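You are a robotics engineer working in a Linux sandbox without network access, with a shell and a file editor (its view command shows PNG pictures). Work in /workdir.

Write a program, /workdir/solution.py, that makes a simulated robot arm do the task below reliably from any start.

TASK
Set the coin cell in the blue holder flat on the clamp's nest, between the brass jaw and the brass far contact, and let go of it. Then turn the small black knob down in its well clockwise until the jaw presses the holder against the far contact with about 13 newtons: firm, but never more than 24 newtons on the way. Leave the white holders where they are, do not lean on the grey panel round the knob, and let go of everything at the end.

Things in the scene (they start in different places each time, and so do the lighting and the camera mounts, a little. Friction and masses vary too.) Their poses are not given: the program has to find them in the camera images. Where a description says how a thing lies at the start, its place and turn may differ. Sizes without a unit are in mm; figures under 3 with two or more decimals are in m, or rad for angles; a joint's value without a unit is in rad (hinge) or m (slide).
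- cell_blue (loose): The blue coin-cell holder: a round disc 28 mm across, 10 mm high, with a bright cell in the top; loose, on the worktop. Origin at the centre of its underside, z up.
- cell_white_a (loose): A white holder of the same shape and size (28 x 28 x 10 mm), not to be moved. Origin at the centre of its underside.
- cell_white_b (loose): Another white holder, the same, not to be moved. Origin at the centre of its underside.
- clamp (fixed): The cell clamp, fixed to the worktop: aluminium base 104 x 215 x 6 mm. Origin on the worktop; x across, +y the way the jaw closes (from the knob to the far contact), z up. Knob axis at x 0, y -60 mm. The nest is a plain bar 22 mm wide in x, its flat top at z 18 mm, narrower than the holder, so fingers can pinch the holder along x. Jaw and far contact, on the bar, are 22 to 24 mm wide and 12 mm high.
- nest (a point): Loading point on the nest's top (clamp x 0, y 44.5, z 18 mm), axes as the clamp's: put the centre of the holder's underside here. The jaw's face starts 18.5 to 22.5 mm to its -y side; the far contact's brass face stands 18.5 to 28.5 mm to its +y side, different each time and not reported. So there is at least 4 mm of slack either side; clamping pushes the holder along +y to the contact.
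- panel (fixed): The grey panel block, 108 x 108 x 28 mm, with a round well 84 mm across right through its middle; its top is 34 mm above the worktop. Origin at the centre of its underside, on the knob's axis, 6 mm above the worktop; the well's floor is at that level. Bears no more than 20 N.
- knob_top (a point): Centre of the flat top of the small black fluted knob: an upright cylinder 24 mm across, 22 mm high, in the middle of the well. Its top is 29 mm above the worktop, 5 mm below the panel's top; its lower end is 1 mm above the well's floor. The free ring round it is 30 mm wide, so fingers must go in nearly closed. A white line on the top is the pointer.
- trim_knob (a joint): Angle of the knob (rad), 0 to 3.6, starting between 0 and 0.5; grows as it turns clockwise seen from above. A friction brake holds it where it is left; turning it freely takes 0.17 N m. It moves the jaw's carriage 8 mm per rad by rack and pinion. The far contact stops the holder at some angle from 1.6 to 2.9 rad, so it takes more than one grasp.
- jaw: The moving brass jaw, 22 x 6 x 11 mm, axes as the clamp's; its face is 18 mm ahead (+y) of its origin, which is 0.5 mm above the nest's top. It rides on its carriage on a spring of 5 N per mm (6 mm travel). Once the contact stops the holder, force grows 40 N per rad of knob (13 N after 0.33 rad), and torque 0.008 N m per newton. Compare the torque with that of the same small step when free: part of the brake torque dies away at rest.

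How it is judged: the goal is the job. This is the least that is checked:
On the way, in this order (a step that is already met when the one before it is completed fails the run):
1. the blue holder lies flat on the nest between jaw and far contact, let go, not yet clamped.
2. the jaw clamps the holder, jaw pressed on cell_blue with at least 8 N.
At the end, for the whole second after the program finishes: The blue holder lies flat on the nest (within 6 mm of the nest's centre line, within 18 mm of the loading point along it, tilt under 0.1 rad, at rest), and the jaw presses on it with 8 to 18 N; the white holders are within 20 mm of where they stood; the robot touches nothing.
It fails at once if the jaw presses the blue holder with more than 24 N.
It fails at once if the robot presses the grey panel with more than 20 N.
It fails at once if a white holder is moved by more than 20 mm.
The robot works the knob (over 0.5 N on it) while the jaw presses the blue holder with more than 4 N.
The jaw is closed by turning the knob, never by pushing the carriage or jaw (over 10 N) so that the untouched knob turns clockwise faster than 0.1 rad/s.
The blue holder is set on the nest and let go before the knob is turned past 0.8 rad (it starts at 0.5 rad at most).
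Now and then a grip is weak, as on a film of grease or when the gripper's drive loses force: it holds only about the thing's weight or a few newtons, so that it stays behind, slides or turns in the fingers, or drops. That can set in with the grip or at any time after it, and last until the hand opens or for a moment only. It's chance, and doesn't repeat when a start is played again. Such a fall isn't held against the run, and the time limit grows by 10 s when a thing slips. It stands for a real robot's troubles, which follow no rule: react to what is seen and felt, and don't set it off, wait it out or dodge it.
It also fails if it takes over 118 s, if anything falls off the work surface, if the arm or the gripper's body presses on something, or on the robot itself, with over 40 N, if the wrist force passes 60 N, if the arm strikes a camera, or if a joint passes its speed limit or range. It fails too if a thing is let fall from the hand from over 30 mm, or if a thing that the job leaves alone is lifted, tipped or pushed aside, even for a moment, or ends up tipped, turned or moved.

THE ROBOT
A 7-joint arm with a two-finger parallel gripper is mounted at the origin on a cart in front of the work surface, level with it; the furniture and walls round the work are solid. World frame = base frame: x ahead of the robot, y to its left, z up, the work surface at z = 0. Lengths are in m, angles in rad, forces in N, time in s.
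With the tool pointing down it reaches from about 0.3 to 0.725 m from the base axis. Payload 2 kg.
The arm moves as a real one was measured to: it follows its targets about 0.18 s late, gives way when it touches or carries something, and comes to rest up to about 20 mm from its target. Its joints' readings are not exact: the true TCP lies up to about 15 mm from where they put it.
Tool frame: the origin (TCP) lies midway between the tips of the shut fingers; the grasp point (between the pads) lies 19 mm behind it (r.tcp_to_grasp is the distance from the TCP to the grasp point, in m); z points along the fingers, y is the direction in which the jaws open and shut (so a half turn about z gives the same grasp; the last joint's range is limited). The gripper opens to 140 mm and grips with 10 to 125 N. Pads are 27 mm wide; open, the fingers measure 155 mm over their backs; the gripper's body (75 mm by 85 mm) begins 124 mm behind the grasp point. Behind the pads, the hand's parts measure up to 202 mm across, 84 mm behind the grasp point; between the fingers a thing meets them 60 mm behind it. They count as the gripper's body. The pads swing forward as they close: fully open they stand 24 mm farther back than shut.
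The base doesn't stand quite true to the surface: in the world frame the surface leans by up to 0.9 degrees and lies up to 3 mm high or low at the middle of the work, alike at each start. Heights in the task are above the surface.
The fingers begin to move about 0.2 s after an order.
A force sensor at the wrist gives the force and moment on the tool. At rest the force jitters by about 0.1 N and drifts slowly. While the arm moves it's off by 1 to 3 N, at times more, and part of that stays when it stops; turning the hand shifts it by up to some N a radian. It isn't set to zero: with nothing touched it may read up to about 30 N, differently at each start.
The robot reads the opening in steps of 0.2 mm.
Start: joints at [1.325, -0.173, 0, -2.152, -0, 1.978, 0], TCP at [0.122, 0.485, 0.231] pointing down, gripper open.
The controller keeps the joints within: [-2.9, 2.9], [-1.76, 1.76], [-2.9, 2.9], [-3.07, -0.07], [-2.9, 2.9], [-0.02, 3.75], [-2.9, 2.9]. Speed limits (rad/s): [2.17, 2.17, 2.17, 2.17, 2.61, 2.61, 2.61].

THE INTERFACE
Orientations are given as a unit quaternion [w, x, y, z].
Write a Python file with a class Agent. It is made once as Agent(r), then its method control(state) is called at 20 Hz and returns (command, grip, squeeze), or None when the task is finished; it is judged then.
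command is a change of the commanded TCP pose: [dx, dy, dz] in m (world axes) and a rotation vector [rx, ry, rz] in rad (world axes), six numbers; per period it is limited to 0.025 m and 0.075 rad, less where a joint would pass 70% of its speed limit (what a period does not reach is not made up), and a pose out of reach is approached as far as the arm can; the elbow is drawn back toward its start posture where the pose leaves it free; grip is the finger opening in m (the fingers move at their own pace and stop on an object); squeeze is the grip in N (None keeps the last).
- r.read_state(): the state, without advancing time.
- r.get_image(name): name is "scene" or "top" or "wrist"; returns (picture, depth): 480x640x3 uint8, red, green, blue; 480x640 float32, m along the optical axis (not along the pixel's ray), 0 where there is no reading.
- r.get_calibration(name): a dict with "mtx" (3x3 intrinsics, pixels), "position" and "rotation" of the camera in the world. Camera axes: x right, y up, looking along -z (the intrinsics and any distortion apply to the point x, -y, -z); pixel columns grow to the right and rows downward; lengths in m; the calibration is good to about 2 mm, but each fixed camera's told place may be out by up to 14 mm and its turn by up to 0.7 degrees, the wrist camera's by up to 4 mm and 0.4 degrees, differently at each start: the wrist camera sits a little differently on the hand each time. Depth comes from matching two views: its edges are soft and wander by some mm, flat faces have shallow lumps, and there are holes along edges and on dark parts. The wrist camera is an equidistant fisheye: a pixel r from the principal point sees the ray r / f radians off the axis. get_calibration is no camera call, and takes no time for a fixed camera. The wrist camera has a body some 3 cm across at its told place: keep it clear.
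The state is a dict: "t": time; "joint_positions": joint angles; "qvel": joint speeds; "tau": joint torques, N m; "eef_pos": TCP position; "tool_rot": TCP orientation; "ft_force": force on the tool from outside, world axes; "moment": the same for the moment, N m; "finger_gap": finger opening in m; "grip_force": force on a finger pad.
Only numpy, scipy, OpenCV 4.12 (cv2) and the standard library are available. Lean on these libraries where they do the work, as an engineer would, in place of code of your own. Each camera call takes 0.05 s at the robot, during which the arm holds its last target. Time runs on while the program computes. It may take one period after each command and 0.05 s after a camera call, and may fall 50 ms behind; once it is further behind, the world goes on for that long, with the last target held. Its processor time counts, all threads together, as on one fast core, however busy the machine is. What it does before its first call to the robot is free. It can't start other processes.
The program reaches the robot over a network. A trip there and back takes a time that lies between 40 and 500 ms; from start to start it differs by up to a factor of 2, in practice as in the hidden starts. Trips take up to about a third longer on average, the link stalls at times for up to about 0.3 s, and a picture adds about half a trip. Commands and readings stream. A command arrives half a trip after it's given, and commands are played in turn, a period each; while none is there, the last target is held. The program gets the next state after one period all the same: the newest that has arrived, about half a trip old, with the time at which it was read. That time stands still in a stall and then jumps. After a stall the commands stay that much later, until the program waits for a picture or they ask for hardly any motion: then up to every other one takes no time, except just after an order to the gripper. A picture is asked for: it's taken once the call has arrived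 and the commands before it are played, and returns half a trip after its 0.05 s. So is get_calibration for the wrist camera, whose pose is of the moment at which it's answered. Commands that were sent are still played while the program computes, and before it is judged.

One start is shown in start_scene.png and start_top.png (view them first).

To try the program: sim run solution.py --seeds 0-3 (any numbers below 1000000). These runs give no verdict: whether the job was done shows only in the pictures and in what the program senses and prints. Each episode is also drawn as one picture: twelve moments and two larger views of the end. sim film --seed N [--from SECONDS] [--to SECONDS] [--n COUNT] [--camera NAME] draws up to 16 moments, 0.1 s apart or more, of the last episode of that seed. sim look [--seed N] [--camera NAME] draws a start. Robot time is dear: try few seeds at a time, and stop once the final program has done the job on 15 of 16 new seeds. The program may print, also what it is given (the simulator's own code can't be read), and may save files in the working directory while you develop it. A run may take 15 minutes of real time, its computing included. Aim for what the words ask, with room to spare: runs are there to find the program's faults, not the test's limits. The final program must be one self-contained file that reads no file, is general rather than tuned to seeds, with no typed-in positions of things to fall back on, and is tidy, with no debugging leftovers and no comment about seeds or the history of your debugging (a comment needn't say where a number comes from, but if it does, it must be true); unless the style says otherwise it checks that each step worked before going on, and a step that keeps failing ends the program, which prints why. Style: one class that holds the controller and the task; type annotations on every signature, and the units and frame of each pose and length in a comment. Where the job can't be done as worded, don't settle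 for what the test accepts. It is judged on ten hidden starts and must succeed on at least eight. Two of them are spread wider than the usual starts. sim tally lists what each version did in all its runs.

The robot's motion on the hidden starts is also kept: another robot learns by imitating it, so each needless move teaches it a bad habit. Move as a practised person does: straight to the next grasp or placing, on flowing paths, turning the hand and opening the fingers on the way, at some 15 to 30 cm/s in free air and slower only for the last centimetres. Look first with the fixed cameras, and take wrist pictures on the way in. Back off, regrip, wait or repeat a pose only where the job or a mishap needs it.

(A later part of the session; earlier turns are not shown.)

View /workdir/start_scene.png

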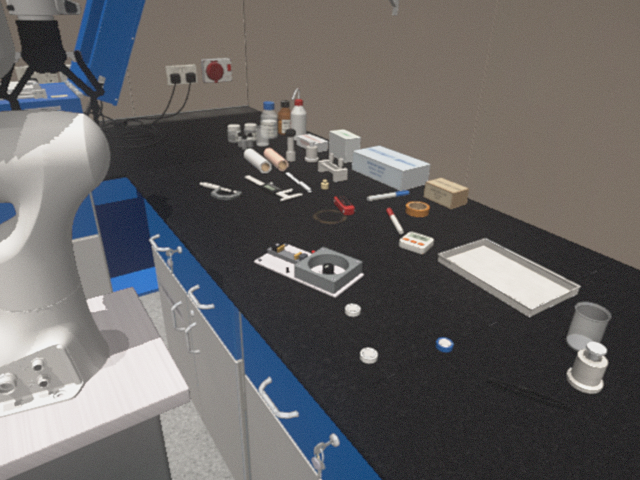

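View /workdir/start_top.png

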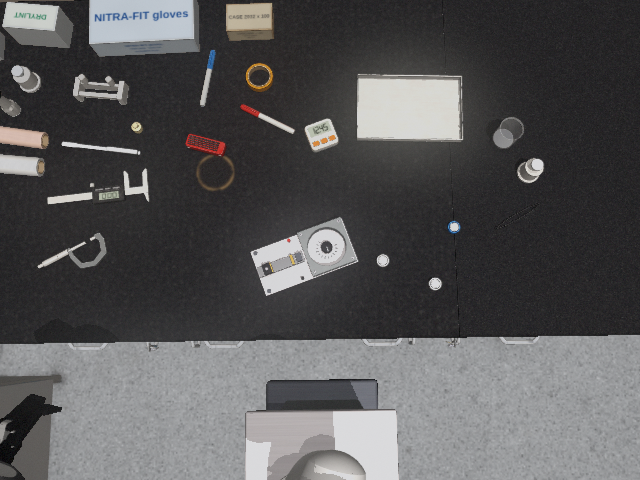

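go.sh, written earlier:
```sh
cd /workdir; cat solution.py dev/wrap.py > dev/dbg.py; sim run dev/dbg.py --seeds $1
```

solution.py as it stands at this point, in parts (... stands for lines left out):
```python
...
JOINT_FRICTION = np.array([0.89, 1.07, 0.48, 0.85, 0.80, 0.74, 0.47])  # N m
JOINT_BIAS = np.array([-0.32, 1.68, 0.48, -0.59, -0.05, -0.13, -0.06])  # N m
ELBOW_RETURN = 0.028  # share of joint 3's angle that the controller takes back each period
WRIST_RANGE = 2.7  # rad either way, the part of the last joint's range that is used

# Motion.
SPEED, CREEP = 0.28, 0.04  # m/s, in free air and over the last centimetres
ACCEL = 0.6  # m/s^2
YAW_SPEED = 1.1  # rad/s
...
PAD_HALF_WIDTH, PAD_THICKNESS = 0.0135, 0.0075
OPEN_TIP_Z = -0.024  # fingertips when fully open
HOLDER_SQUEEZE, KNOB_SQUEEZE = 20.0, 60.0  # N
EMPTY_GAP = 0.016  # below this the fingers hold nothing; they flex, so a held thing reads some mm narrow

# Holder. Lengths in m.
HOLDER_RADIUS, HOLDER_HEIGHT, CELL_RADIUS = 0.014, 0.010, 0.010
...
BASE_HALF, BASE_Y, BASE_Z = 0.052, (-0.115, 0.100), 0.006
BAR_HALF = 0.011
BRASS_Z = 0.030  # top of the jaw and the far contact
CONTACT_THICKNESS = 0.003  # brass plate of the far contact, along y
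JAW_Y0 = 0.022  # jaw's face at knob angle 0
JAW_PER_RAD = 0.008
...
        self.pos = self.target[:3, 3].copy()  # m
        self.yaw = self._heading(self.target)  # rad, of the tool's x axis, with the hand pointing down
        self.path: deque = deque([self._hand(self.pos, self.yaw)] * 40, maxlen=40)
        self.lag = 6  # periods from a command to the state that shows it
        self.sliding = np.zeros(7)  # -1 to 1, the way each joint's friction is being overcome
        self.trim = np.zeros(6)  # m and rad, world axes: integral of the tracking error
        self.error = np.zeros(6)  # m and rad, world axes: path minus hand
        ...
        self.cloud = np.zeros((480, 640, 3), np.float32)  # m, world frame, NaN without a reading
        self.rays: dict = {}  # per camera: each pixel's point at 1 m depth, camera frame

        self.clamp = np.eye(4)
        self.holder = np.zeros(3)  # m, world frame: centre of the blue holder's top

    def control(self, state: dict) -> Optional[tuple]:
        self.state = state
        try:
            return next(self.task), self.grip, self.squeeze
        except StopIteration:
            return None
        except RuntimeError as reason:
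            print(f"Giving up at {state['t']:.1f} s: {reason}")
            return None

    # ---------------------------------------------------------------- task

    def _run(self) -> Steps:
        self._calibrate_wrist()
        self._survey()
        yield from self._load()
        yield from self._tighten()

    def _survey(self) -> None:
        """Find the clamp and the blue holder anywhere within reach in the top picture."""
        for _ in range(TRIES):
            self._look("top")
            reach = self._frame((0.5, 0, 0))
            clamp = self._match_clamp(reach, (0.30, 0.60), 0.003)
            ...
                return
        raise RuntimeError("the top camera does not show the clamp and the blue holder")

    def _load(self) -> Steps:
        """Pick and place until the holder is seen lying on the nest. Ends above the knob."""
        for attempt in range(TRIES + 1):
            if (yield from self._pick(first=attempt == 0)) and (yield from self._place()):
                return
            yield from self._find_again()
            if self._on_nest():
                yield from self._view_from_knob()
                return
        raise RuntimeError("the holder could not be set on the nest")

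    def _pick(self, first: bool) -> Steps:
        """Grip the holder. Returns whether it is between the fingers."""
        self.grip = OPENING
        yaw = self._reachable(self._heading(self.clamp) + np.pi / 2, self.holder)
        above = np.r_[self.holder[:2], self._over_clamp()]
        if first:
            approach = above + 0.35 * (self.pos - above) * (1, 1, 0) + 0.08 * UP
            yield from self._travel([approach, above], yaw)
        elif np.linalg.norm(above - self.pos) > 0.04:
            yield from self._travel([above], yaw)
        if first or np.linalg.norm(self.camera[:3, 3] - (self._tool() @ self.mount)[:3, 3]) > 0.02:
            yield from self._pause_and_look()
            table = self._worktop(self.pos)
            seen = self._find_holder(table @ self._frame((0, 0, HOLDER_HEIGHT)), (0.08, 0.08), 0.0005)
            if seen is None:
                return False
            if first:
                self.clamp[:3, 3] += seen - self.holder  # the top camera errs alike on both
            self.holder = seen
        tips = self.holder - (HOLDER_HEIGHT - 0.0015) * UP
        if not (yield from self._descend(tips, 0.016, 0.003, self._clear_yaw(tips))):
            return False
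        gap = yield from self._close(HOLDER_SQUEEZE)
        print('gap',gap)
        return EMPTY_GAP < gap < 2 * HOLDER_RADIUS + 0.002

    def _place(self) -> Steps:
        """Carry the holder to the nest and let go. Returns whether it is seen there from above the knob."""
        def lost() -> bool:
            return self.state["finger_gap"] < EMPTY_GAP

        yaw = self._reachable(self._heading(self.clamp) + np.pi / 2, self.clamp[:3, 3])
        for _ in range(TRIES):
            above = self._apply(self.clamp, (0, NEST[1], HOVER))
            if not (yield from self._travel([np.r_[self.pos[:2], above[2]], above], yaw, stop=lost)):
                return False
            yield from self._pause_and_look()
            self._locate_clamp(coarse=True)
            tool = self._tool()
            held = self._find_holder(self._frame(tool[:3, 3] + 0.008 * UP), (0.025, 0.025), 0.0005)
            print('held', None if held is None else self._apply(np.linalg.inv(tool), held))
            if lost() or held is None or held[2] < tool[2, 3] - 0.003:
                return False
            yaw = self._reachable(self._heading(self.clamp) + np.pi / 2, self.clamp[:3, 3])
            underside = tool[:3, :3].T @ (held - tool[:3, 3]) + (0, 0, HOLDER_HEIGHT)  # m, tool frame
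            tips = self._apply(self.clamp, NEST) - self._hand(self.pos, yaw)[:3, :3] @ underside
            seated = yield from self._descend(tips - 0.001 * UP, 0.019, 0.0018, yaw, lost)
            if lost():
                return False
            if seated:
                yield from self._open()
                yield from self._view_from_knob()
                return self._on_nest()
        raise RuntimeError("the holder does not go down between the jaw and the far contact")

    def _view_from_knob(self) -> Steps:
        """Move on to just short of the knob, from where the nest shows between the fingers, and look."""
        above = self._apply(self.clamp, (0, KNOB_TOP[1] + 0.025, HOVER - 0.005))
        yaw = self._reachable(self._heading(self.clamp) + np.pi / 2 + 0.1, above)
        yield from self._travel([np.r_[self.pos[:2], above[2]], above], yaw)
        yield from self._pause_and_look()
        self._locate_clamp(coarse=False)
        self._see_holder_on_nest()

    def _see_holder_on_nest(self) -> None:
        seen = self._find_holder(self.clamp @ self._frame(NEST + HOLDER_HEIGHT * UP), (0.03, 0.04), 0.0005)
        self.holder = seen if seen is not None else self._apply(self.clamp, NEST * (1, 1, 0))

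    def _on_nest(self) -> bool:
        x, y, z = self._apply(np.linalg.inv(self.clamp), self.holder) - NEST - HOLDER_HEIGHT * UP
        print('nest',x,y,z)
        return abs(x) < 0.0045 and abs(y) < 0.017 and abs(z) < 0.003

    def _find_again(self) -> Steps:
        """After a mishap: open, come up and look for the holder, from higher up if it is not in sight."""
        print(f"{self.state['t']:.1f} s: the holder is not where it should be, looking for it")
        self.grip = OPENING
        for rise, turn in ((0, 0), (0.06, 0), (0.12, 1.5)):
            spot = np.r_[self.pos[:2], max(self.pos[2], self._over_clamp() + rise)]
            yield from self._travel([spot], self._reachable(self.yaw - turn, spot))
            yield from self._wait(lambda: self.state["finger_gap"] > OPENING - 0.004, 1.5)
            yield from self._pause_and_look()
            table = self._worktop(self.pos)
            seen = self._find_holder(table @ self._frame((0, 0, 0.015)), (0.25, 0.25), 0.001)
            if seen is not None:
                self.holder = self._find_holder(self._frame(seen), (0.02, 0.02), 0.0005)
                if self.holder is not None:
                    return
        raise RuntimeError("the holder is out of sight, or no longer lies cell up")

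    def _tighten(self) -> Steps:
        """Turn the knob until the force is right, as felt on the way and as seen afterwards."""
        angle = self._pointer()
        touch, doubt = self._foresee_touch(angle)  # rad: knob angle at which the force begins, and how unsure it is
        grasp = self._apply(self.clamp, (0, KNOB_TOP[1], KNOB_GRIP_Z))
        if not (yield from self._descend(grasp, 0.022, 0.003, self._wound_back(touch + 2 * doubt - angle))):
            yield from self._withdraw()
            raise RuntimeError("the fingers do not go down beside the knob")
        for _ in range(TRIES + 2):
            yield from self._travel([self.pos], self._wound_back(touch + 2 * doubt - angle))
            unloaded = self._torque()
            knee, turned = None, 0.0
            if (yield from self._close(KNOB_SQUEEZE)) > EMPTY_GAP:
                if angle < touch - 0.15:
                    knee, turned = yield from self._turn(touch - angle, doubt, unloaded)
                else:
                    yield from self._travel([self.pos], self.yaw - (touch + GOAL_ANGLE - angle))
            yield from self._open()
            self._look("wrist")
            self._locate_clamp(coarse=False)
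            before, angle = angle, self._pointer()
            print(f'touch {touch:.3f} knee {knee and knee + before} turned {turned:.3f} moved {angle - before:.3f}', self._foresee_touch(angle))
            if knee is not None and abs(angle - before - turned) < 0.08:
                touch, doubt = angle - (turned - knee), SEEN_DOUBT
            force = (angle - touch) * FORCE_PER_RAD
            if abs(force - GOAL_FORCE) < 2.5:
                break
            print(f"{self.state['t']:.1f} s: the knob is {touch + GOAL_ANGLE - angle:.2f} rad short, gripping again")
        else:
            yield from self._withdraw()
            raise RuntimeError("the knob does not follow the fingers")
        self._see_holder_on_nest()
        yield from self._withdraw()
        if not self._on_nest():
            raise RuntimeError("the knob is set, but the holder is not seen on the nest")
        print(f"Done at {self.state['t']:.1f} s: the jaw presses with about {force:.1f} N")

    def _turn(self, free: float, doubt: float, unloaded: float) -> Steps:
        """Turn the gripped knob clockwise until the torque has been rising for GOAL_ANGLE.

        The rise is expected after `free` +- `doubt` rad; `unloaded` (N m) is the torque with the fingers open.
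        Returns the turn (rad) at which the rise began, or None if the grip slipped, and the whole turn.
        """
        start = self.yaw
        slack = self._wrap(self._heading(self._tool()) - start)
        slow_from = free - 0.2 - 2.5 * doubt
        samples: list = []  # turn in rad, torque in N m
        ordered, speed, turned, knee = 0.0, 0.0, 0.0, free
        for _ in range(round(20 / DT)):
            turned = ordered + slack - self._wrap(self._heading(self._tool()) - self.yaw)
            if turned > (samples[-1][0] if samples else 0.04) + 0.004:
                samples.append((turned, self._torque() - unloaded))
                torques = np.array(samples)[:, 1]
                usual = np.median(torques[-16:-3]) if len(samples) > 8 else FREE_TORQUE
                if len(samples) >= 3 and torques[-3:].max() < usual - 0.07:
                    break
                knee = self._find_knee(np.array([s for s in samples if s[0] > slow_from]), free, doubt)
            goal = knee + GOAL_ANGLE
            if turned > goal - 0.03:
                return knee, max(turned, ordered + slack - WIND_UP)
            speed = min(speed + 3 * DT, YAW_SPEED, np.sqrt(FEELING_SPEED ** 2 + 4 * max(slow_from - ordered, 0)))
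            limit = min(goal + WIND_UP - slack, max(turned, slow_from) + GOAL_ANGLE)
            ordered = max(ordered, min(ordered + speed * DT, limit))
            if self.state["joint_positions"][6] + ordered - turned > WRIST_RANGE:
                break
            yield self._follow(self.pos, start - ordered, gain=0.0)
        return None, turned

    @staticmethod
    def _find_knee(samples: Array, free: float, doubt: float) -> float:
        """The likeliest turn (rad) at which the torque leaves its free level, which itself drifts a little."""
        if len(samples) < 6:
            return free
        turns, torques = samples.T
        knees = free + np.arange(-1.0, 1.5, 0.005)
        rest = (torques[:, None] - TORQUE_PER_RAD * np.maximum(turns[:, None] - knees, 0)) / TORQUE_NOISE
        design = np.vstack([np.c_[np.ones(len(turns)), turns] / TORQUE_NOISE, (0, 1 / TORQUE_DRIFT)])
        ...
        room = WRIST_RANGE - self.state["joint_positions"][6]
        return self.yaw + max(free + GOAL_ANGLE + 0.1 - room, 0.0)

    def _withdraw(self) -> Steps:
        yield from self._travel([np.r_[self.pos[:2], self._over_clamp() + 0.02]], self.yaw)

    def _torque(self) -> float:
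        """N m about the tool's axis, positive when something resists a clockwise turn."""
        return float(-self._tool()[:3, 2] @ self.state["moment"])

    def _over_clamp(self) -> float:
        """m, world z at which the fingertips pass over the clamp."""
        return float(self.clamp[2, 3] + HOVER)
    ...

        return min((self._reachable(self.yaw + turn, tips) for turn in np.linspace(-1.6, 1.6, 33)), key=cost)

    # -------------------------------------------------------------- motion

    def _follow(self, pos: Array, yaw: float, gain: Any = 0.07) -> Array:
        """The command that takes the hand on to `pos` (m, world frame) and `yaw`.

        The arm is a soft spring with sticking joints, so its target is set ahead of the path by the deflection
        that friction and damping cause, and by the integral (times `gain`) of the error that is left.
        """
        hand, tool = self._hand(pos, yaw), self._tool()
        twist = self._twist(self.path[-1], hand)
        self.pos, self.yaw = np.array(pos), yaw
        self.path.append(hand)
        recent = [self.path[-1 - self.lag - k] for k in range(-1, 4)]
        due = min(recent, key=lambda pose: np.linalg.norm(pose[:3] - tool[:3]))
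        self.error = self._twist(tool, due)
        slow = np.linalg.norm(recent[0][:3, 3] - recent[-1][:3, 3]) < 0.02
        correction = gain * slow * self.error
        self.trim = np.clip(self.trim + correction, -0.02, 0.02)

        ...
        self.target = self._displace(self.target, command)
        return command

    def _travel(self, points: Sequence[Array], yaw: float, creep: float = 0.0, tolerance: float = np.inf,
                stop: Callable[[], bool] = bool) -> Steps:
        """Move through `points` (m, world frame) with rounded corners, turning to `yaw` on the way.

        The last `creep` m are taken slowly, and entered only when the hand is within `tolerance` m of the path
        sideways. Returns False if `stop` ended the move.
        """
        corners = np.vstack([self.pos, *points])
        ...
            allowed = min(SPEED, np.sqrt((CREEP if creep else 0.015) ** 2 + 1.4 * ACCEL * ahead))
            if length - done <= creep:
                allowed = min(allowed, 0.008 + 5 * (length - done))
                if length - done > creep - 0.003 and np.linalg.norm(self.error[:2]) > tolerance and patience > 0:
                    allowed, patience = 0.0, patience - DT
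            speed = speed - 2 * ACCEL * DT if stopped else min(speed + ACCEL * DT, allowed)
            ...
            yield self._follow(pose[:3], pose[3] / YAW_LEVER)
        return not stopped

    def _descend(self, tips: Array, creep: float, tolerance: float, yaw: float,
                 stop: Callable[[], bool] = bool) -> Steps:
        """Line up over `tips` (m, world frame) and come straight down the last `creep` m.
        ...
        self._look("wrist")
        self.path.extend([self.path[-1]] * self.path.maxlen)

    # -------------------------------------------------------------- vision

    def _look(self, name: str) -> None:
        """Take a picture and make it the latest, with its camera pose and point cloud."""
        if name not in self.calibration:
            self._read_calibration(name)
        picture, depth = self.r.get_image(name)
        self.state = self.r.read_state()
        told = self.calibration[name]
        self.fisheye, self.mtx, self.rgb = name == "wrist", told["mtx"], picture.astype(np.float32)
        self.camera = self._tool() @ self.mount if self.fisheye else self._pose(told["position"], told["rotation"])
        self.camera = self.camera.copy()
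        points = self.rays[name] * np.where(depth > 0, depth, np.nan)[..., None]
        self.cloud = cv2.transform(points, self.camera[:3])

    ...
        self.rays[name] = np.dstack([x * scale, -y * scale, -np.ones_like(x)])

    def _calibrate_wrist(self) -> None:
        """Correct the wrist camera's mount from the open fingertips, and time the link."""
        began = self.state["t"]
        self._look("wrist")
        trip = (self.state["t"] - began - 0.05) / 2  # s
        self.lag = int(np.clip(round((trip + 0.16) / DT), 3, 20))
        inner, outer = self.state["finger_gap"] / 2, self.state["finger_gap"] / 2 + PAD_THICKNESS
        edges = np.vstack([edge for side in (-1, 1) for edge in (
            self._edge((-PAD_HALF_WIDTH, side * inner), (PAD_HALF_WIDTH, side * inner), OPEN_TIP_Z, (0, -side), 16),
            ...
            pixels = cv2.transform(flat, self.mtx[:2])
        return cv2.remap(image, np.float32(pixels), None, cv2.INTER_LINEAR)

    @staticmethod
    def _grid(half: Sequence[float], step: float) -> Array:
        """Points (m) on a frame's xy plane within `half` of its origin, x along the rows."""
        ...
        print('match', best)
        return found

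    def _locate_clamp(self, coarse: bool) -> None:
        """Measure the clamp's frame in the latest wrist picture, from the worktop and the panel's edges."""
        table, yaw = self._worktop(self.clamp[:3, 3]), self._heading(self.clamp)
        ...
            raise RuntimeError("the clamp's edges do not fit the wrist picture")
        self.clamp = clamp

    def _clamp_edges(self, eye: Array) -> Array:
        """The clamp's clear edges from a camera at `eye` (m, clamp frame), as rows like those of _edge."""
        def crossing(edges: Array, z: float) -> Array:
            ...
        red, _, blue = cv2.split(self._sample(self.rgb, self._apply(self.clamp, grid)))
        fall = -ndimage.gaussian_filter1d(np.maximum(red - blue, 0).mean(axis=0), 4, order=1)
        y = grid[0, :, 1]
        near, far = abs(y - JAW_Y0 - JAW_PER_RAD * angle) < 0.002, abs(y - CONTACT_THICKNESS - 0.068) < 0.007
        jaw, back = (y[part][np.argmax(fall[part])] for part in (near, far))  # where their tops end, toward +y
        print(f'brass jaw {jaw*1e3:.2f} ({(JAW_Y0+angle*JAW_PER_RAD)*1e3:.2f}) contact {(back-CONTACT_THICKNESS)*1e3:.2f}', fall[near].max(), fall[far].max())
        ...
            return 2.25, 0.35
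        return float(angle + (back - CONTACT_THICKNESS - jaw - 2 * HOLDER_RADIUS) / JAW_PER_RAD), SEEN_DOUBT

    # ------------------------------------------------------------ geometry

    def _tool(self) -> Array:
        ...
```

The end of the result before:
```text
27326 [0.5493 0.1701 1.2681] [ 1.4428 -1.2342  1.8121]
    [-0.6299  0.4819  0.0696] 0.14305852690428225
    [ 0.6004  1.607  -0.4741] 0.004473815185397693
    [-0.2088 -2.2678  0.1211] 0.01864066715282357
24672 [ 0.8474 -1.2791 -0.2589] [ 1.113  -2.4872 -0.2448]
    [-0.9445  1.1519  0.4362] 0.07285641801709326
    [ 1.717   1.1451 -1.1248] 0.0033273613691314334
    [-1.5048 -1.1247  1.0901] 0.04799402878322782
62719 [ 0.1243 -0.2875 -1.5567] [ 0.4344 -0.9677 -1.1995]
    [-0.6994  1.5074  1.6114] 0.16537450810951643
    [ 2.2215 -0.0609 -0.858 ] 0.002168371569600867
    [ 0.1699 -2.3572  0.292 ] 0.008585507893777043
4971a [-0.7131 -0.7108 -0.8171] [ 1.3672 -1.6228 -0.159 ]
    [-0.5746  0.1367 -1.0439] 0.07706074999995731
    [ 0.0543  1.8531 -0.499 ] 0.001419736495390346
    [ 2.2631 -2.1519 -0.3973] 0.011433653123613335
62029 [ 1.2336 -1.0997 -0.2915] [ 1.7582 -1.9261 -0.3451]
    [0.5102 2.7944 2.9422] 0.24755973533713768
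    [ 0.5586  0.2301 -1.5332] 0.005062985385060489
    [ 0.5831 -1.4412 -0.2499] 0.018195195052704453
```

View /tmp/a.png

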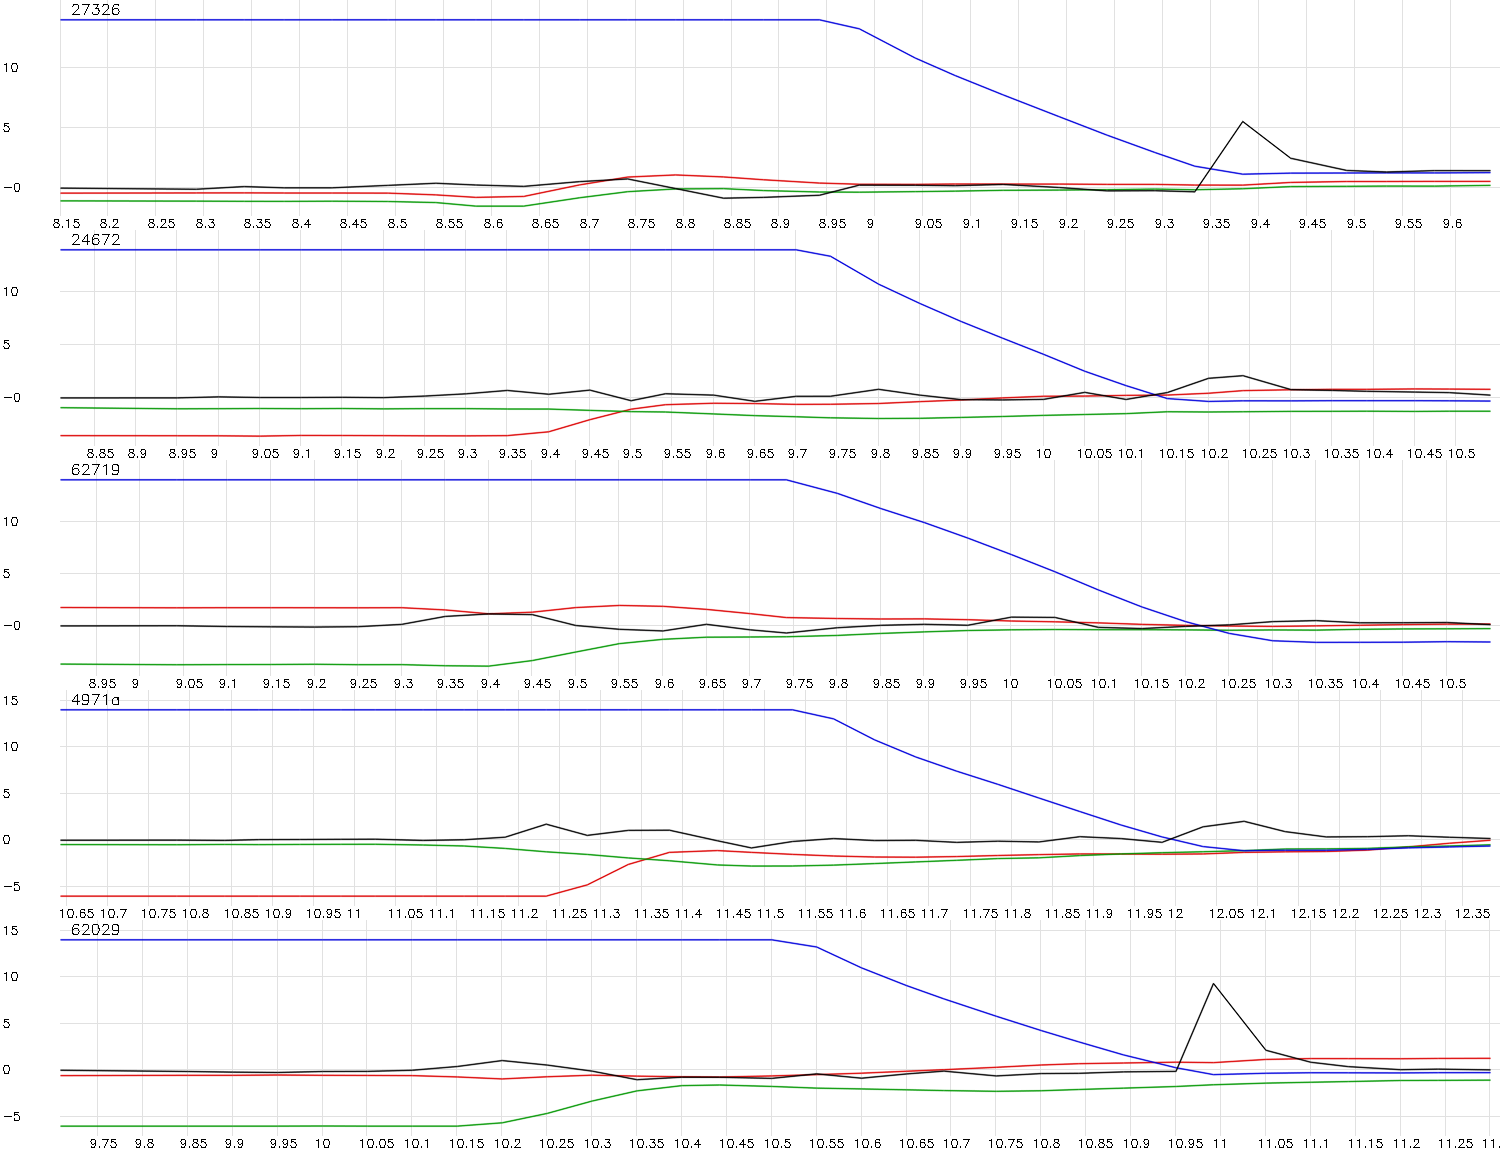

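```bash
cd /workdir; python3 - <<'E'
import re
s=open('solution.py').read()
def cut(s,a,b,new):
    i=s.index(a);j=s.index(b,i);return s[:i]+new+s[j:]
def rep(a,b):
    global s
    assert a in s,a
    s=s.replace(a,b)
s=cut(s,"CONTACT_THICKNESS =","\n\nclass Agent",'''JAW_Y0, JAW_PER_RAD = 0.022, 0.008  # jaw's face at knob angle 0, and its travel per rad
CONTACT_BACK_Y = (0.064, 0.078)  # where to look for the back of the far contact's brass plate
CLAMPED_SPAN = 0.0302  # jaw's face to the back of that plate with the holder stopped between, as measured in pictures

# Knob.
TOUCH_RANGE = (1.6, 2.9)  # rad, knob angles at which the far contact may stop the holder
SEEN_DOUBT = 0.07  # rad, of that angle as foreseen from a picture
FORCE_PER_RAD = 34.0  # N per rad of the hand past the touch, as measured: the spring's 40, less what else gives
GOAL_FORCE = 13.0  # N
GOAL_ANGLE = GOAL_FORCE / FORCE_PER_RAD  # rad
FREE_TORQUE = 0.17  # N m
TORQUE_PER_RAD = 0.008 * FORCE_PER_RAD  # N m/rad
TORQUE_LIMIT = 0.35  # N m, the most that the brake and a right clamping force account for
TORQUE_NOISE = 0.012  # N m
TORQUE_DRIFT = 0.04  # N m/rad, of the sensor's zero as the hand turns
FEELING_SPEED = 0.4  # rad/s
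WIND_UP = 0.015  # rad by which the wrist, and again the fingers, stay behind under the knob's torque
''')
rep("WRIST_RANGE = 2.7","WRIST_RANGE = 2.8")
rep("SPEED, CREEP = 0.28, 0.04","SPEED, CREEP = 0.27, 0.04")
rep("        self.lag = 6  # periods from a command to the state that shows it\n","        self.trips: list = []  # s, the link's round trip as timed at each picture\n        self.lag = 6  # periods from a command to the state that shows it\n")
s=cut(s,"        self.clamp = np.eye(4)","    def _survey",'''        self.clamp = np.eye(4)
        self.clamp_measured = False  # by the wrist camera
        self.holder = np.zeros(3)  # m, world frame: centre of the blue holder's top

    def control(self, state: dict) -> Optional[tuple]:
        self.state = state
        command = next(self.task, None)
        return None if command is None else (command, self.grip, self.squeeze)

    # ---------------------------------------------------------------- task

    def _run(self) -> Steps:
        try:
            self._calibrate_wrist()
            self._survey()
            yield from self._load()
            yield from self._tighten()
        except RuntimeError as reason:
            self._say(f"giving up: {reason}")
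        yield from self._rise(HOVER + 0.02)

    def _say(self, text: str) -> None:
        print(f"{self.state['t']:.1f} s: {text}")

''')
s=cut(s,"    def _load","    @staticmethod\n    def _find_knee",'''    def _load(self) -> Steps:
        """Pick and place until the holder is seen lying on the nest. Ends above the knob."""
        yield from self._approach()
        for _ in range(TRIES):
            if (yield from self._pick()) and (yield from self._place()):
                return
            self._say("the holder is not where it should be, looking for it")
            yield from self._find_again()
            if self._on_nest() and (yield from self._check_from_knob()):
                return
        raise RuntimeError("the holder could not be set on the nest")

    def _approach(self) -> Steps:
        """Swing in to above the holder, and measure it from there."""
        self.grip = OPENING
        above = np.r_[self.holder[:2], HOVER]
        way_in = above + 0.35 * (self.pos - above) * (1, 1, 0) + 0.08 * UP
        yield from self._travel([way_in, above], self._across_bar(above))
        yield from self._pause_and_look()
        seen = self._find_holder(self._worktop(self.pos) @ self._frame(HOLDER_HEIGHT * UP), (0.06, 0.06), 0.0005)
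        if seen is None:
            yield from self._find_again()
        else:
            self.clamp[:3, 3] += seen - self.holder  # the top camera errs alike on both
            self.holder = seen

    def _pick(self) -> Steps:
        """Grip the holder, with the fingertips just clear of what it lies on. Returns whether it is held."""
        tips, yaw = self._clear_grasp(self.holder - (HOLDER_HEIGHT - 0.0015) * UP)
        if not (yield from self._descend(tips, yaw, creep=0.014, sideways=0.004, short=0.004)):
            return False
        for _ in range(2):
            if (yield from self._close(HOLDER_SQUEEZE)):
                return True
            yield from self._open()
        return False

    def _place(self) -> Steps:
        """Carry the holder to the nest and let go. Returns whether it is then seen lying there."""
        def lost() -> bool:
            return self.state["finger_gap"] < EMPTY_GAP

        top = self._apply(np.linalg.inv(self._tool()), self.holder) * (1, 0, 1)  # m, tool frame: the holder's top
        for _ in range(TRIES):
            above = self._apply(self.clamp, (0, NEST[1], HOVER))
            if not (yield from self._travel([np.r_[self.pos[:2], above[2]], above], self._across_bar(above), lost)):
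                return False
            yield from self._look_at_clamp()
            tool = self._tool()
            seen = self._find_holder(self._frame(self._apply(tool, top)), (0.02, 0.02), 0.0005)
            if seen is not None:
                top = self._apply(np.linalg.inv(tool), seen)
            if lost() or top[2] > 0.003:
                return False
            yaw = self._across_bar(above)
            # The gap is wider toward the far contact more often than toward the jaw; press 2 mm to be sure to land.
            seat = self._apply(self.clamp, NEST + (0, 0.001, HOLDER_HEIGHT - 0.002))
            tips = seat - self._hand(self.pos, yaw)[:3, :3] @ top
            seated = yield from self._descend(tips, yaw, creep=0.019, sideways=0.002, short=0.008, stop=lost)
            if lost():
                return False
            if seated:
                yield from self._open()
                return (yield from self._check_from_knob())
            self._say("the holder has not gone down to the nest, lining up again")
        raise RuntimeError("the holder does not go down between the jaw and the far contact")

    def _check_from_knob(self) -> Steps:
        """Move on to just short of the knob, where the nest shows between the fingers.

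        Returns whether the holder lies on it.
        """
        above = self._apply(self.clamp, (0, KNOB_TOP[1] + 0.025, HOVER - 0.005))
        yield from self._travel([np.r_[self.pos[:2], above[2]], above], self._across_bar(above) + 0.1)
        yield from self._look_at_clamp()
        return self._seen_on_nest()

    def _find_again(self) -> Steps:
        """After a mishap: come up and look for the holder, from higher and turned if need be, and go above it."""
        self.grip = OPENING
        for height, turn in ((HOVER, 0), (HOVER + 0.06, 0), (HOVER + 0.12, 1.5), (HOVER + 0.12, 1.5)):
            yield from self._rise(height, turn)
            yield from self._open()
            yield from self._pause_and_look()
            seen = self._find_holder(self._worktop(self.pos) @ self._frame(0.02 * UP), (0.25, 0.25), 0.001)
            if seen is not None and np.linalg.norm(seen[:2] - self.pos[:2]) > 0.03:
                above = np.r_[seen[:2], self.clamp[2, 3] + HOVER + 0.01]
                yield from self._travel([above], self._across_bar(above))
                yield from self._pause_and_look()
            if seen is not None:
                seen = self._find_holder(self._frame(seen), (0.02, 0.02), 0.0005)
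            if seen is not None:
                self.holder = seen
                return
        raise RuntimeError("the holder is out of sight, or no longer lies cell up")

    def _tighten(self) -> Steps:
        """Turn the knob by feel, and check by its pointer that it went with the fingers."""
        angle = self._pointer()
        touch, doubt = self._foresee_touch(angle)  # rad: knob angle at which the force begins, and how unsure it is
        yield from self._reach_knob(touch + 2 * doubt - angle)
        for _ in range(TRIES + 2):
            unloaded = self._torque()
            knee, turned = None, 0.0
            if (yield from self._close(KNOB_SQUEEZE)):
                run_up = 0.15 + 2 * doubt  # rad of free turning that the touch is felt against
                if touch - angle < run_up:
                    angle -= yield from self._turn_back(min(run_up - (touch - angle), angle))
                knee, turned = yield from self._turn(touch - angle, doubt, unloaded)
            yield from self._open()
            yield from self._look_at_clamp(settle=False)
            before, angle = angle, self._pointer()
            if knee is not None and abs(turned - WIND_UP - (angle - before)) < 0.07:
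                force = (turned - knee) * FORCE_PER_RAD
                if abs(force - GOAL_FORCE) < 3.0:
                    if not self._seen_on_nest():
                        raise RuntimeError("the knob is set, but the holder is not seen on the nest")
                    self._say(f"done: touch foreseen at {touch:.2f} rad, felt at {before + knee:.2f} rad, "
                              f"knob left at {angle:.2f} rad, about {force:.1f} N")
                    return
                touch, doubt = before + knee, SEEN_DOUBT
            self._say(f"the turn went wrong at {angle:.2f} rad, gripping the knob again")
            yield from self._travel([self.pos], self._wound_back(touch + 2 * doubt - angle))
            yield from self._catch_up()
        raise RuntimeError("the knob does not follow the fingers")

    def _reach_knob(self, free: float) -> Steps:
        """Put the open fingers down beside the knob, with the wrist ready for `free` rad and the tightening."""
        for _ in range(TRIES):
            tips = self._apply(self.clamp, (0, KNOB_TOP[1], KNOB_GRIP_Z))
            if (yield from self._descend(tips, self._wound_back(free), creep=0.02, sideways=0.004, short=0.005)):
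                return
            yield from self._rise(HOVER)
            yield from self._look_at_clamp()
        raise RuntimeError("the fingers do not go down beside the knob")

    def _turn_back(self, amount: float) -> Steps:
        """Turn the gripped knob anticlockwise. Returns how far the hand went, in rad."""
        start = self._heading(self._tool())
        yield from self._travel([self.pos], self.yaw + amount)
        yield from self._catch_up()
        return self._wrap(self._heading(self._tool()) - start)

    def _turn(self, free: float, doubt: float, unloaded: float) -> Steps:
        """Turn the gripped knob clockwise until the torque has been rising for GOAL_ANGLE.

        The rise is expected after `free` +- `doubt` rad; `unloaded` (N m) is the torque with the fingers open.
        Returns the turn (rad) at which the rise began, or None after a slip or an overload, and the whole turn.
        """
        start = self.yaw + self._wrap(self._heading(self._tool()) - self.yaw)
        slow_from = free - 0.2 - 2 * doubt
        samples = np.zeros((0, 2))  # turn in rad, torque in N m
        ordered, speed, knee, turned = start - self.yaw, 0.0, free, 0.0
        for _ in range(round(20 / DT)):
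            turned = ordered - self._wrap(self._heading(self._tool()) - self.yaw)
            if turned > samples[:, 0].max(initial=0.04) + 0.004:  # the torque counts only while the knob moves
                samples = np.vstack([samples, (turned, self._torque() - unloaded)])
                latest = samples[-3:, 1]
                usual = np.median(samples[-16:-3, 1]) if len(samples) > 8 else FREE_TORQUE
                slipping = latest.max() < usual - 0.07
                if len(latest) == 3 and (slipping or latest.min() > TORQUE_LIMIT + TORQUE_DRIFT * turned):
                    break
                knee = self._find_knee(samples[samples[:, 0] > slow_from], free, doubt)
            goal = knee + GOAL_ANGLE
            if turned > goal - 0.04:
                return knee, max(turned, ordered - WIND_UP)
            if self.state["joint_positions"][6] + ordered - turned > WRIST_RANGE:
                break
            speed = min(speed + 3 * DT, YAW_SPEED, np.sqrt(FEELING_SPEED ** 2 + 4 * max(slow_from - ordered, 0)))
            # However late the readings come, never order more than a full tightening beyond what has been felt.
            limit = min(goal + WIND_UP, max(turned, slow_from) + GOAL_ANGLE)
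            ordered = max(ordered, min(ordered + speed * DT, limit))
            yield self._follow(self.pos, start - ordered, trimming=False)
        return None, turned

''')
s=cut(s,"    def _withdraw","    def _torque","")
s=cut(s,"    def _over_clamp","    # -------------------------------------------------------------- motion",'''    def _across_bar(self, pos: Array) -> float:
        """The yaw (rad) at which the fingers pinch along the clamp's x, as near as the wrist allows at `pos`."""
        return self._reachable(self._heading(self.clamp) + np.pi / 2, pos)

    def _reachable(self, yaw: float, pos: Array) -> float:
        """The hand's yaw (rad) nearest to `yaw` that the last joint allows at `pos` (m, world frame)."""
        bearing = np.arctan2(pos[1], pos[0])
        return float(bearing + np.clip(self._wrap(yaw - bearing), -WRIST_RANGE + 0.2, WRIST_RANGE - 0.2))

    def _clear_grasp(self, tips: Array) -> tuple[Array, float]:
        """The grasp nearest to `tips` (m, world frame) and the present yaw at which the open fingers are clear."""
        points = self.cloud[self._near_hand() == 0][::3] - tips
        radius = np.hypot(points[:, 0], points[:, 1])
        points = points[(radius > HOLDER_RADIUS + 0.005) & (radius < 0.06) & (points[:, 2] > 0.004)]
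        grasps = []
        for turn in np.linspace(-1.6, 1.6, 33):
            yaw = self._reachable(self.yaw + turn, tips)
            axes = self._hand(tips, yaw)[:3, :3]
            x, y, _ = (points @ axes).T
            beside = x[abs(abs(y) - (OPENING + PAD_THICKNESS) / 2) < PAD_THICKNESS / 2 + 0.004]
            for shift in (0.0, -0.007, 0.007):  # m, along the pads
                hits = np.sum(abs(beside - shift) < PAD_HALF_WIDTH + 0.004)
                cost = max(hits - 3, 0) + abs(yaw - self.yaw) + 300 * abs(shift)
                grasps.append((cost, tips + shift * axes[:, 0], yaw))
        return min(grasps, key=lambda grasp: grasp[0])[1:]

''')
rep("def _follow(self, pos: Array, yaw: float, gain: Any = 0.07)","def _follow(self, pos: Array, yaw: float, trimming: bool = True)")
rep("and by the integral (times `gain`) of the error that is left.","and by the integral of the error that is left. That integral grows only\n        at low speed, and `trimming` stops it while the hand is held by something.")
rep("range(-1, 4)]","range(-2, 5)]")
rep("correction = gain * slow * self.error","correction = min(0.5 / self.lag, 0.08) * (trimming and slow) * self.error")
rep('''creep: float = 0.0, tolerance: float = np.inf,
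                stop: Callable[[], bool] = bool)''','''stop: Callable[[], bool] = lambda: False,
                creep: float = 0.0, sideways: float = np.inf)''')
rep('''within `tolerance` m of the path
        sideways. Returns''','''within `sideways` m of the path.
        Returns''')
rep("> tolerance and","> sideways and")
s=cut(s,"    def _descend","    # -------------------------------------------------------------- vision",'''    def _descend(self, tips: Array, yaw: float, creep: float, sideways: float, short: float,
                 stop: Callable[[], bool] = lambda: False) -> Steps:
        """Line up over `tips` (m, world frame) to within `sideways` m and come straight down the last `creep` m.

        Stops at a bump. Returns whether the hand got to within `short` m of the height.
        """
        force = self.state["ft_force"][2]

        def blocked() -> bool:
            return stop() or self.state["ft_force"][2] - force > BUMP_FORCE

        def arrived() -> bool:
            return self.state["eef_pos"][2] - tips[2] < short

        entry = np.r_[tips[:2], (self.pos[2] + tips[2] + creep) / 2]
        if (yield from self._travel([entry, tips], yaw, blocked, creep, sideways)):
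            yield from self._wait(1.0 + self.lag * DT, lambda: arrived() or blocked())
        return arrived()

    def _rise(self, height: float, turn: float = 0.0) -> Steps:
        """Come straight up to at least `height` m above the worktop, turning clockwise by `turn` rad."""
        spot = np.r_[self.pos[:2], max(self.pos[2], self.clamp[2, 3] + height)]
        yield from self._travel([spot], self._reachable(self.yaw - turn, spot) if turn else self.yaw)

    def _wait(self, limit: float, until: Callable[[], bool] = lambda: False, trimming: bool = True) -> Steps:
        """Stay in place for at most `limit` s. Returns whether the condition came true."""
        for _ in range(round(limit / DT)):
            if until():
                return True
            yield self._follow(self.pos, self.yaw, trimming)
        return until()

    def _catch_up(self) -> Steps:
        """Let the readings catch up with the last turn of the wrist."""
        yield from self._wait(1.5, lambda: abs(self._wrap(self._heading(self._tool()) - self.yaw)) < 0.025, False)

    def _close(self, squeeze: float) -> Steps:
        """Shut the fingers with `squeeze` N. Returns whether they hold something of the holder's or knob's size."""
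        self.grip, self.squeeze = 0.0, squeeze
        firm = yield from self._wait(1.0 + self.lag * DT, lambda: self.state["grip_force"] > 0.5 * squeeze, False)
        return firm and EMPTY_GAP < self.state["finger_gap"] < RELEASED_GAP

    def _open(self) -> Steps:
        self.grip = OPENING
        if not (yield from self._wait(3.0, lambda: self.state["finger_gap"] > RELEASED_GAP, False)):
            raise RuntimeError("the fingers do not open")

    def _pause_and_look(self, settle: bool = True) -> Steps:
        yield from self._wait(3 * DT * settle)
        self._look("wrist")
        self.path.extend([self.path[-1]] * self.path.maxlen)

    def _look_at_clamp(self, settle: bool = True) -> Steps:
        for attempt in range(TRIES):
            yield from self._pause_and_look(settle or attempt > 0)
            if self._locate_clamp(coarse=attempt > 0 or not self.clamp_measured):
                return
        raise RuntimeError("the clamp's edges do not fit the wrist picture")

''')
rep("EMPTY_GAP = 0.016  # below this the fingers hold nothing; they flex, so a held thing reads some mm narrow\n","EMPTY_GAP, RELEASED_GAP = 0.016, 0.031  # a held thing reads between these: the fingers flex by some mm\n")
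rep('''        picture, depth = self.r.get_image(name)
        self.state = self.r.read_state()
''','''        asked = self.r.read_state()["t"]
        picture, depth = self.r.get_image(name)
        self.state = self.r.read_state()
        self.trips.append((self.state["t"] - asked - 0.05) / 1.5)
        self.lag = int(np.clip(round((np.percentile(self.trips, 30) + 0.18) / DT), 3, 20))
''')
rep("        self.camera = self.camera.copy()\n","")
rep('''fingertips, and time the link."""
        began = self.state["t"]
''','''fingertips; keep the told one if they do not show."""
''')
s=cut(s,"        trip = (self.state","        inner, outer","")
s=cut(s,"    def _locate_clamp","    def _clamp_edges",'''    def _locate_clamp(self, coarse: bool) -> bool:
        """Measure the clamp's frame in the latest wrist picture: tilt from the worktop, the rest from its edges.

        Returns whether they fit.
        """
        table = self._worktop(self.clamp[:3, 3])
        guess = table @ self._frame((0, 0, 0), self._heading(self.clamp))
        if coarse:
            guess = self._match_clamp(guess @ self._frame(KNOB_TOP * (1, 1, 0)), (0.08, 0.08), 0.0015)
            if guess is None:
                return False
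        eye = self.camera[:3, 3]
        edges = self._clamp_edges(self._apply(np.linalg.inv(guess), eye))
        edges = edges[self._sample(self._near_hand(), self._apply(guess, edges[None, :, :3]))[0] == 0]
        clamp, share = self._align(guess, edges, (0.005, 0.002, 0.001))
        if share < 0.5:
            return False
        self.clamp, self.clamp_measured = clamp, True
        scale = (eye[2] - clamp[2, 3]) / (eye[2] - guess[2, 3])  # the clamp's known size corrects the depth
        self.cloud = np.float32(eye + (self.cloud - eye) * scale)
        return True

    def _seen_on_nest(self) -> bool:
        seen = self._find_holder(self.clamp @ self._frame(NEST + HOLDER_HEIGHT * UP), (0.02, 0.03), 0.0005)
        if seen is None:
            return False
        self.holder = seen
        return self._on_nest()

    def _on_nest(self) -> bool:
        """Whether the holder, as last seen, lies flat on the bar between the jaw and the far contact."""
        x, y, z = self._apply(np.linalg.inv(self.clamp), self.holder) - NEST - HOLDER_HEIGHT * UP
        return self.clamp_measured and abs(x) < 0.0045 and abs(y) < 0.018 and abs(z) < 0.003

''')
s=cut(s,"        near, far = abs(y","    # ------------------------------------------------------------ geometry",'''        near, far = abs(y - JAW_Y0 - JAW_PER_RAD * angle) < 0.003, (y > CONTACT_BACK_Y[0]) & (y < CONTACT_BACK_Y[1])
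        if min(fall[near].max(), fall[far].max()) < 1.0:
            return float(np.mean(TOUCH_RANGE)), float(np.ptp(TOUCH_RANGE) / 4)
        jaw, back = (y[part][np.argmax(fall[part])] for part in (near, far))  # where their tops end, toward +y
        return float(angle + (back - jaw - CLAMPED_SPAN) / JAW_PER_RAD), SEEN_DOUBT

''')
s=re.sub(r"\n +print\('.*","",s)
open('solution.py','w').write(s)
E
grep -n "print" solution.py; awk 'length>120' solution.py
cat >> dev/wrap.py <<'E'
    def _on_nest(s):
        print('   nest',((s._apply(np.linalg.inv(s.clamp),s.holder)-NEST-(0,0,.01))*1e3).round(1),'lag',s.lag); return super()._on_nest()
    def _align(s,f,e,r):
        o=super()._align(f,e,r); print('   align',((np.linalg.inv(f)@o[0])[:3,3]*1e3).round(1),len(e),round(o[1],2)); return o
E
bash dev/go.sh 5-12
```

```text
135:        print(f"{self.state['t']:.1f} s: {text}")
seed 5: ran (45.1 s, 0.57 s of it while the program computed)
  peaks (forces smoothed over 0.04 s; joint_speed as a share of its limit): {'wrist_N': 13.24, 'joint_speed': 0.41}
  printed:
       align [-2.9 -1.1  1.4] 48 0.96
       align [ 0.1 -1.4  1.6] 222 0.97
       align [-0.2 -0.7  1.7] 166 0.98
       nest [ 1.7 -1.6 -0.5] lag 9
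       align [-1.5  0.4  1.4] 114 0.89
    17.7 s: the turn went wrong at 1.59 rad, gripping the knob again
       align [ 0.4 -0.1 -0.5] 116 0.83
    23.5 s: the turn went wrong at 2.41 rad, gripping the knob again
       align [-0.1 -0.1  0.6] 138 0.96
    27.5 s: the turn went wrong at 1.80 rad, gripping the knob again
       align [0.3 0.3 0.7] 149 0.9
    33.0 s: the turn went wrong at 2.40 rad, gripping the knob again
       align [-0.2 -0.4  0.4] 142 0.92
    37.1 s: the turn went wrong at 1.80 rad, gripping the knob again
       align [0.1 0.4 0.7] 148 0.82
    42.7 s: the turn went wrong at 2.40 rad, gripping the knob again
    42.7 s: giving up: the knob does not follow the fingers
    log 35815
seed 6: ran (22.72 s, 0.39 s of it while the program computed)
  peaks (forces smoothed over 0.04 s; joint_speed as a share of its limit): {'wrist_N': 9.3, 'joint_speed': 0.41}
  printed:
       align [ 0.1 -1.2 -3.1] 48 1.0
       align [ 1.1 -0.4  1.2] 225 0.96
       align [-0.3 -1.   1.2] 166 0.95
       nest [ 0.9 -0.2 -0.4] lag 7
       align [-0.6  0.6  1.2] 152 0.89
    15.7 s: the turn went wrong at 0.99 rad, gripping the knob again
       align [-0.6 -1.1 -0.5] 148 0.85
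       nest [ 0.  12.4 -0.1] lag 7
    20.5 s: done: touch foreseen at 2.62 rad, felt at 2.46 rad, knob left at 2.85 rad, about 13.7 N
    log 79150
seed 7: ran (21.39 s, 0.29 s of it while the program computed)
  peaks (forces smoothed over 0.04 s; joint_speed as a share of its limit): {'wrist_N': 6.14, 'joint_speed': 0.42}
  printed:
       align [ 0.2  0.8 -1. ] 48 1.0
       align [ 0.3 -0.7  1.9] 223 0.94
       align [-0.7 -0.6  1.8] 167 0.9
       nest [ 1.6  0.2 -0.4] lag 7
       align [-0.3 -0.1  0.8] 146 0.86
       nest [ 1.  13.3 -0.3] lag 7
    19.1 s: done: touch foreseen at 2.82 rad, felt at 2.74 rad, knob left at 3.09 rad, about 13.0 N
    log 17593
seed 8: ran (20.3 s, 0.33 s of it while the program computed)
  peaks (forces smoothed over 0.04 s; joint_speed as a share of its limit): {'wrist_N': 12.07, 'joint_speed': 0.45}
  printed:
       align [ 0.8  0.9 -0.7] 48 1.0
       align [ 0.5 -0.4  1. ] 225 0.98
       align [-1.5 -0.7  0.7] 165 0.96
       nest [ 1.5 -0.3 -0.5] lag 7
       align [ 0.3 -0.1 -0.4] 139 0.9
       nest [ 1.5  6.6 -0.2] lag 7
    18.0 s: done: touch foreseen at 1.94 rad, felt at 1.92 rad, knob left at 2.29 rad, about 13.0 N
    log 22724
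seed 9: ran (20.25 s, 0.41 s of it while the program computed)
  peaks (forces smoothed over 0.04 s; joint_speed as a share of its limit): {'wrist_N': 13.1, 'joint_speed': 0.41}
  printed:
       align [-0.6 -1.8 -0.9] 48 1.0
       align [-0.4 -1.1 -1. ] 225 0.96
       align [-0.7 -0.7 -0.8] 164 0.93
       nest [-0.1 -1.2 -0.2] lag 7
       align [-0.8  1.4 -1.7] 141 0.94
       nest [-0.4  5.8 -0.5] lag 7
    17.9 s: done: touch foreseen at 1.83 rad, felt at 1.79 rad, knob left at 2.17 rad, about 13.2 N
    log 62794
seed 10: ran (23.32 s, 0.39 s of it while the program computed)
  peaks (forces smoothed over 0.04 s; joint_speed as a share of its limit): {'wrist_N': 10.71, 'joint_speed': 0.42}
  printed:
       align [2.1 2.6 2. ] 48 1.0
       align [ 0.3 -0.4 -0. ] 226 0.96
       align [-0.6 -0.5  0.3] 169 0.93
       nest [ 3.2 -0.9 -0.3] lag 7
       align [-0.8 -0.2 -0.1] 152 0.91
    15.3 s: the turn went wrong at 1.33 rad, gripping the knob again
       align [-0.7 -0.1 -0.1] 131 0.92
    17.4 s: the turn went wrong at 1.93 rad, gripping the knob again
       align [ 0.2  0.4 -1.4] 136 0.93
       nest [ 2.8  9.9 -0.2] lag 7
    21.0 s: done: touch foreseen at 2.29 rad, felt at 2.32 rad, knob left at 2.70 rad, about 13.0 N
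    log 68884
seed 11: ran (23.32 s, 0.32 s of it while the program computed)
  peaks (forces smoothed over 0.04 s; joint_speed as a share of its limit): {'wrist_N': 13.58, 'joint_speed': 0.42}
  printed:
       align [ 2.9 -1.8  1.4] 48 1.0
       align [ 1.2 -0.6 -0.1] 224 0.96
       align [-0.9  0.3  0.2] 166 0.92
       nest [ 2.  -0.7 -0.4] lag 9
       align [-0.8 -0.4 -0.9] 147 0.9
       nest [ 1.8 15.2 -0.2] lag 9
    20.9 s: done: touch foreseen at 2.93 rad, felt at 2.96 rad, knob left at 3.34 rad, about 13.2 N
    log 98044
seed 12: ran (24.59 s, 0.28 s of it while the program computed)
  peaks (forces smoothed over 0.04 s; joint_speed as a share of its limit): {'wrist_N': 11.48, 'joint_speed': 0.42}
  printed:
       align [-1.3  0.4 -2.8] 48 1.0
       align [ 2.2 -1.  -1.2] 225 0.98
       align [-0.5  0.1 -1.2] 167 0.89
       nest [ 2.  -1.  -0.7] lag 7
       align [-1.  -0.5 -1.3] 134 0.9
    15.6 s: the turn went wrong at 1.62 rad, gripping the knob again
       align [-0.2  0.9 -2.4] 146 0.95
    18.5 s: the turn went wrong at 2.77 rad, gripping the knob again
       align [ 0.3 -0.9 -1.3] 150 0.8
       nest [ 2.1 14.  -0.3] lag 6
    22.3 s: done: touch foreseen at 2.88 rad, felt at 2.88 rad, knob left at 3.27 rad, about 13.5 N
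    log 40215
seed 5 drawn, picture: /workdir/pics/film_20_5.png
seed 6 drawn, picture: /workdir/pics/film_20_6.png
seed 7 drawn, picture: /workdir/pics/film_20_7.png
seed 8 drawn, picture: /workdir/pics/film_20_8.png
seed 9 drawn, picture: /workdir/pics/film_20_9.png
seed 10 drawn, picture: /workdir/pics/film_20_10.png
seed 11 drawn, picture: /workdir/pics/film_20_11.png
seed 12 drawn, picture: /workdir/pics/film_20_12.png
8 run
```

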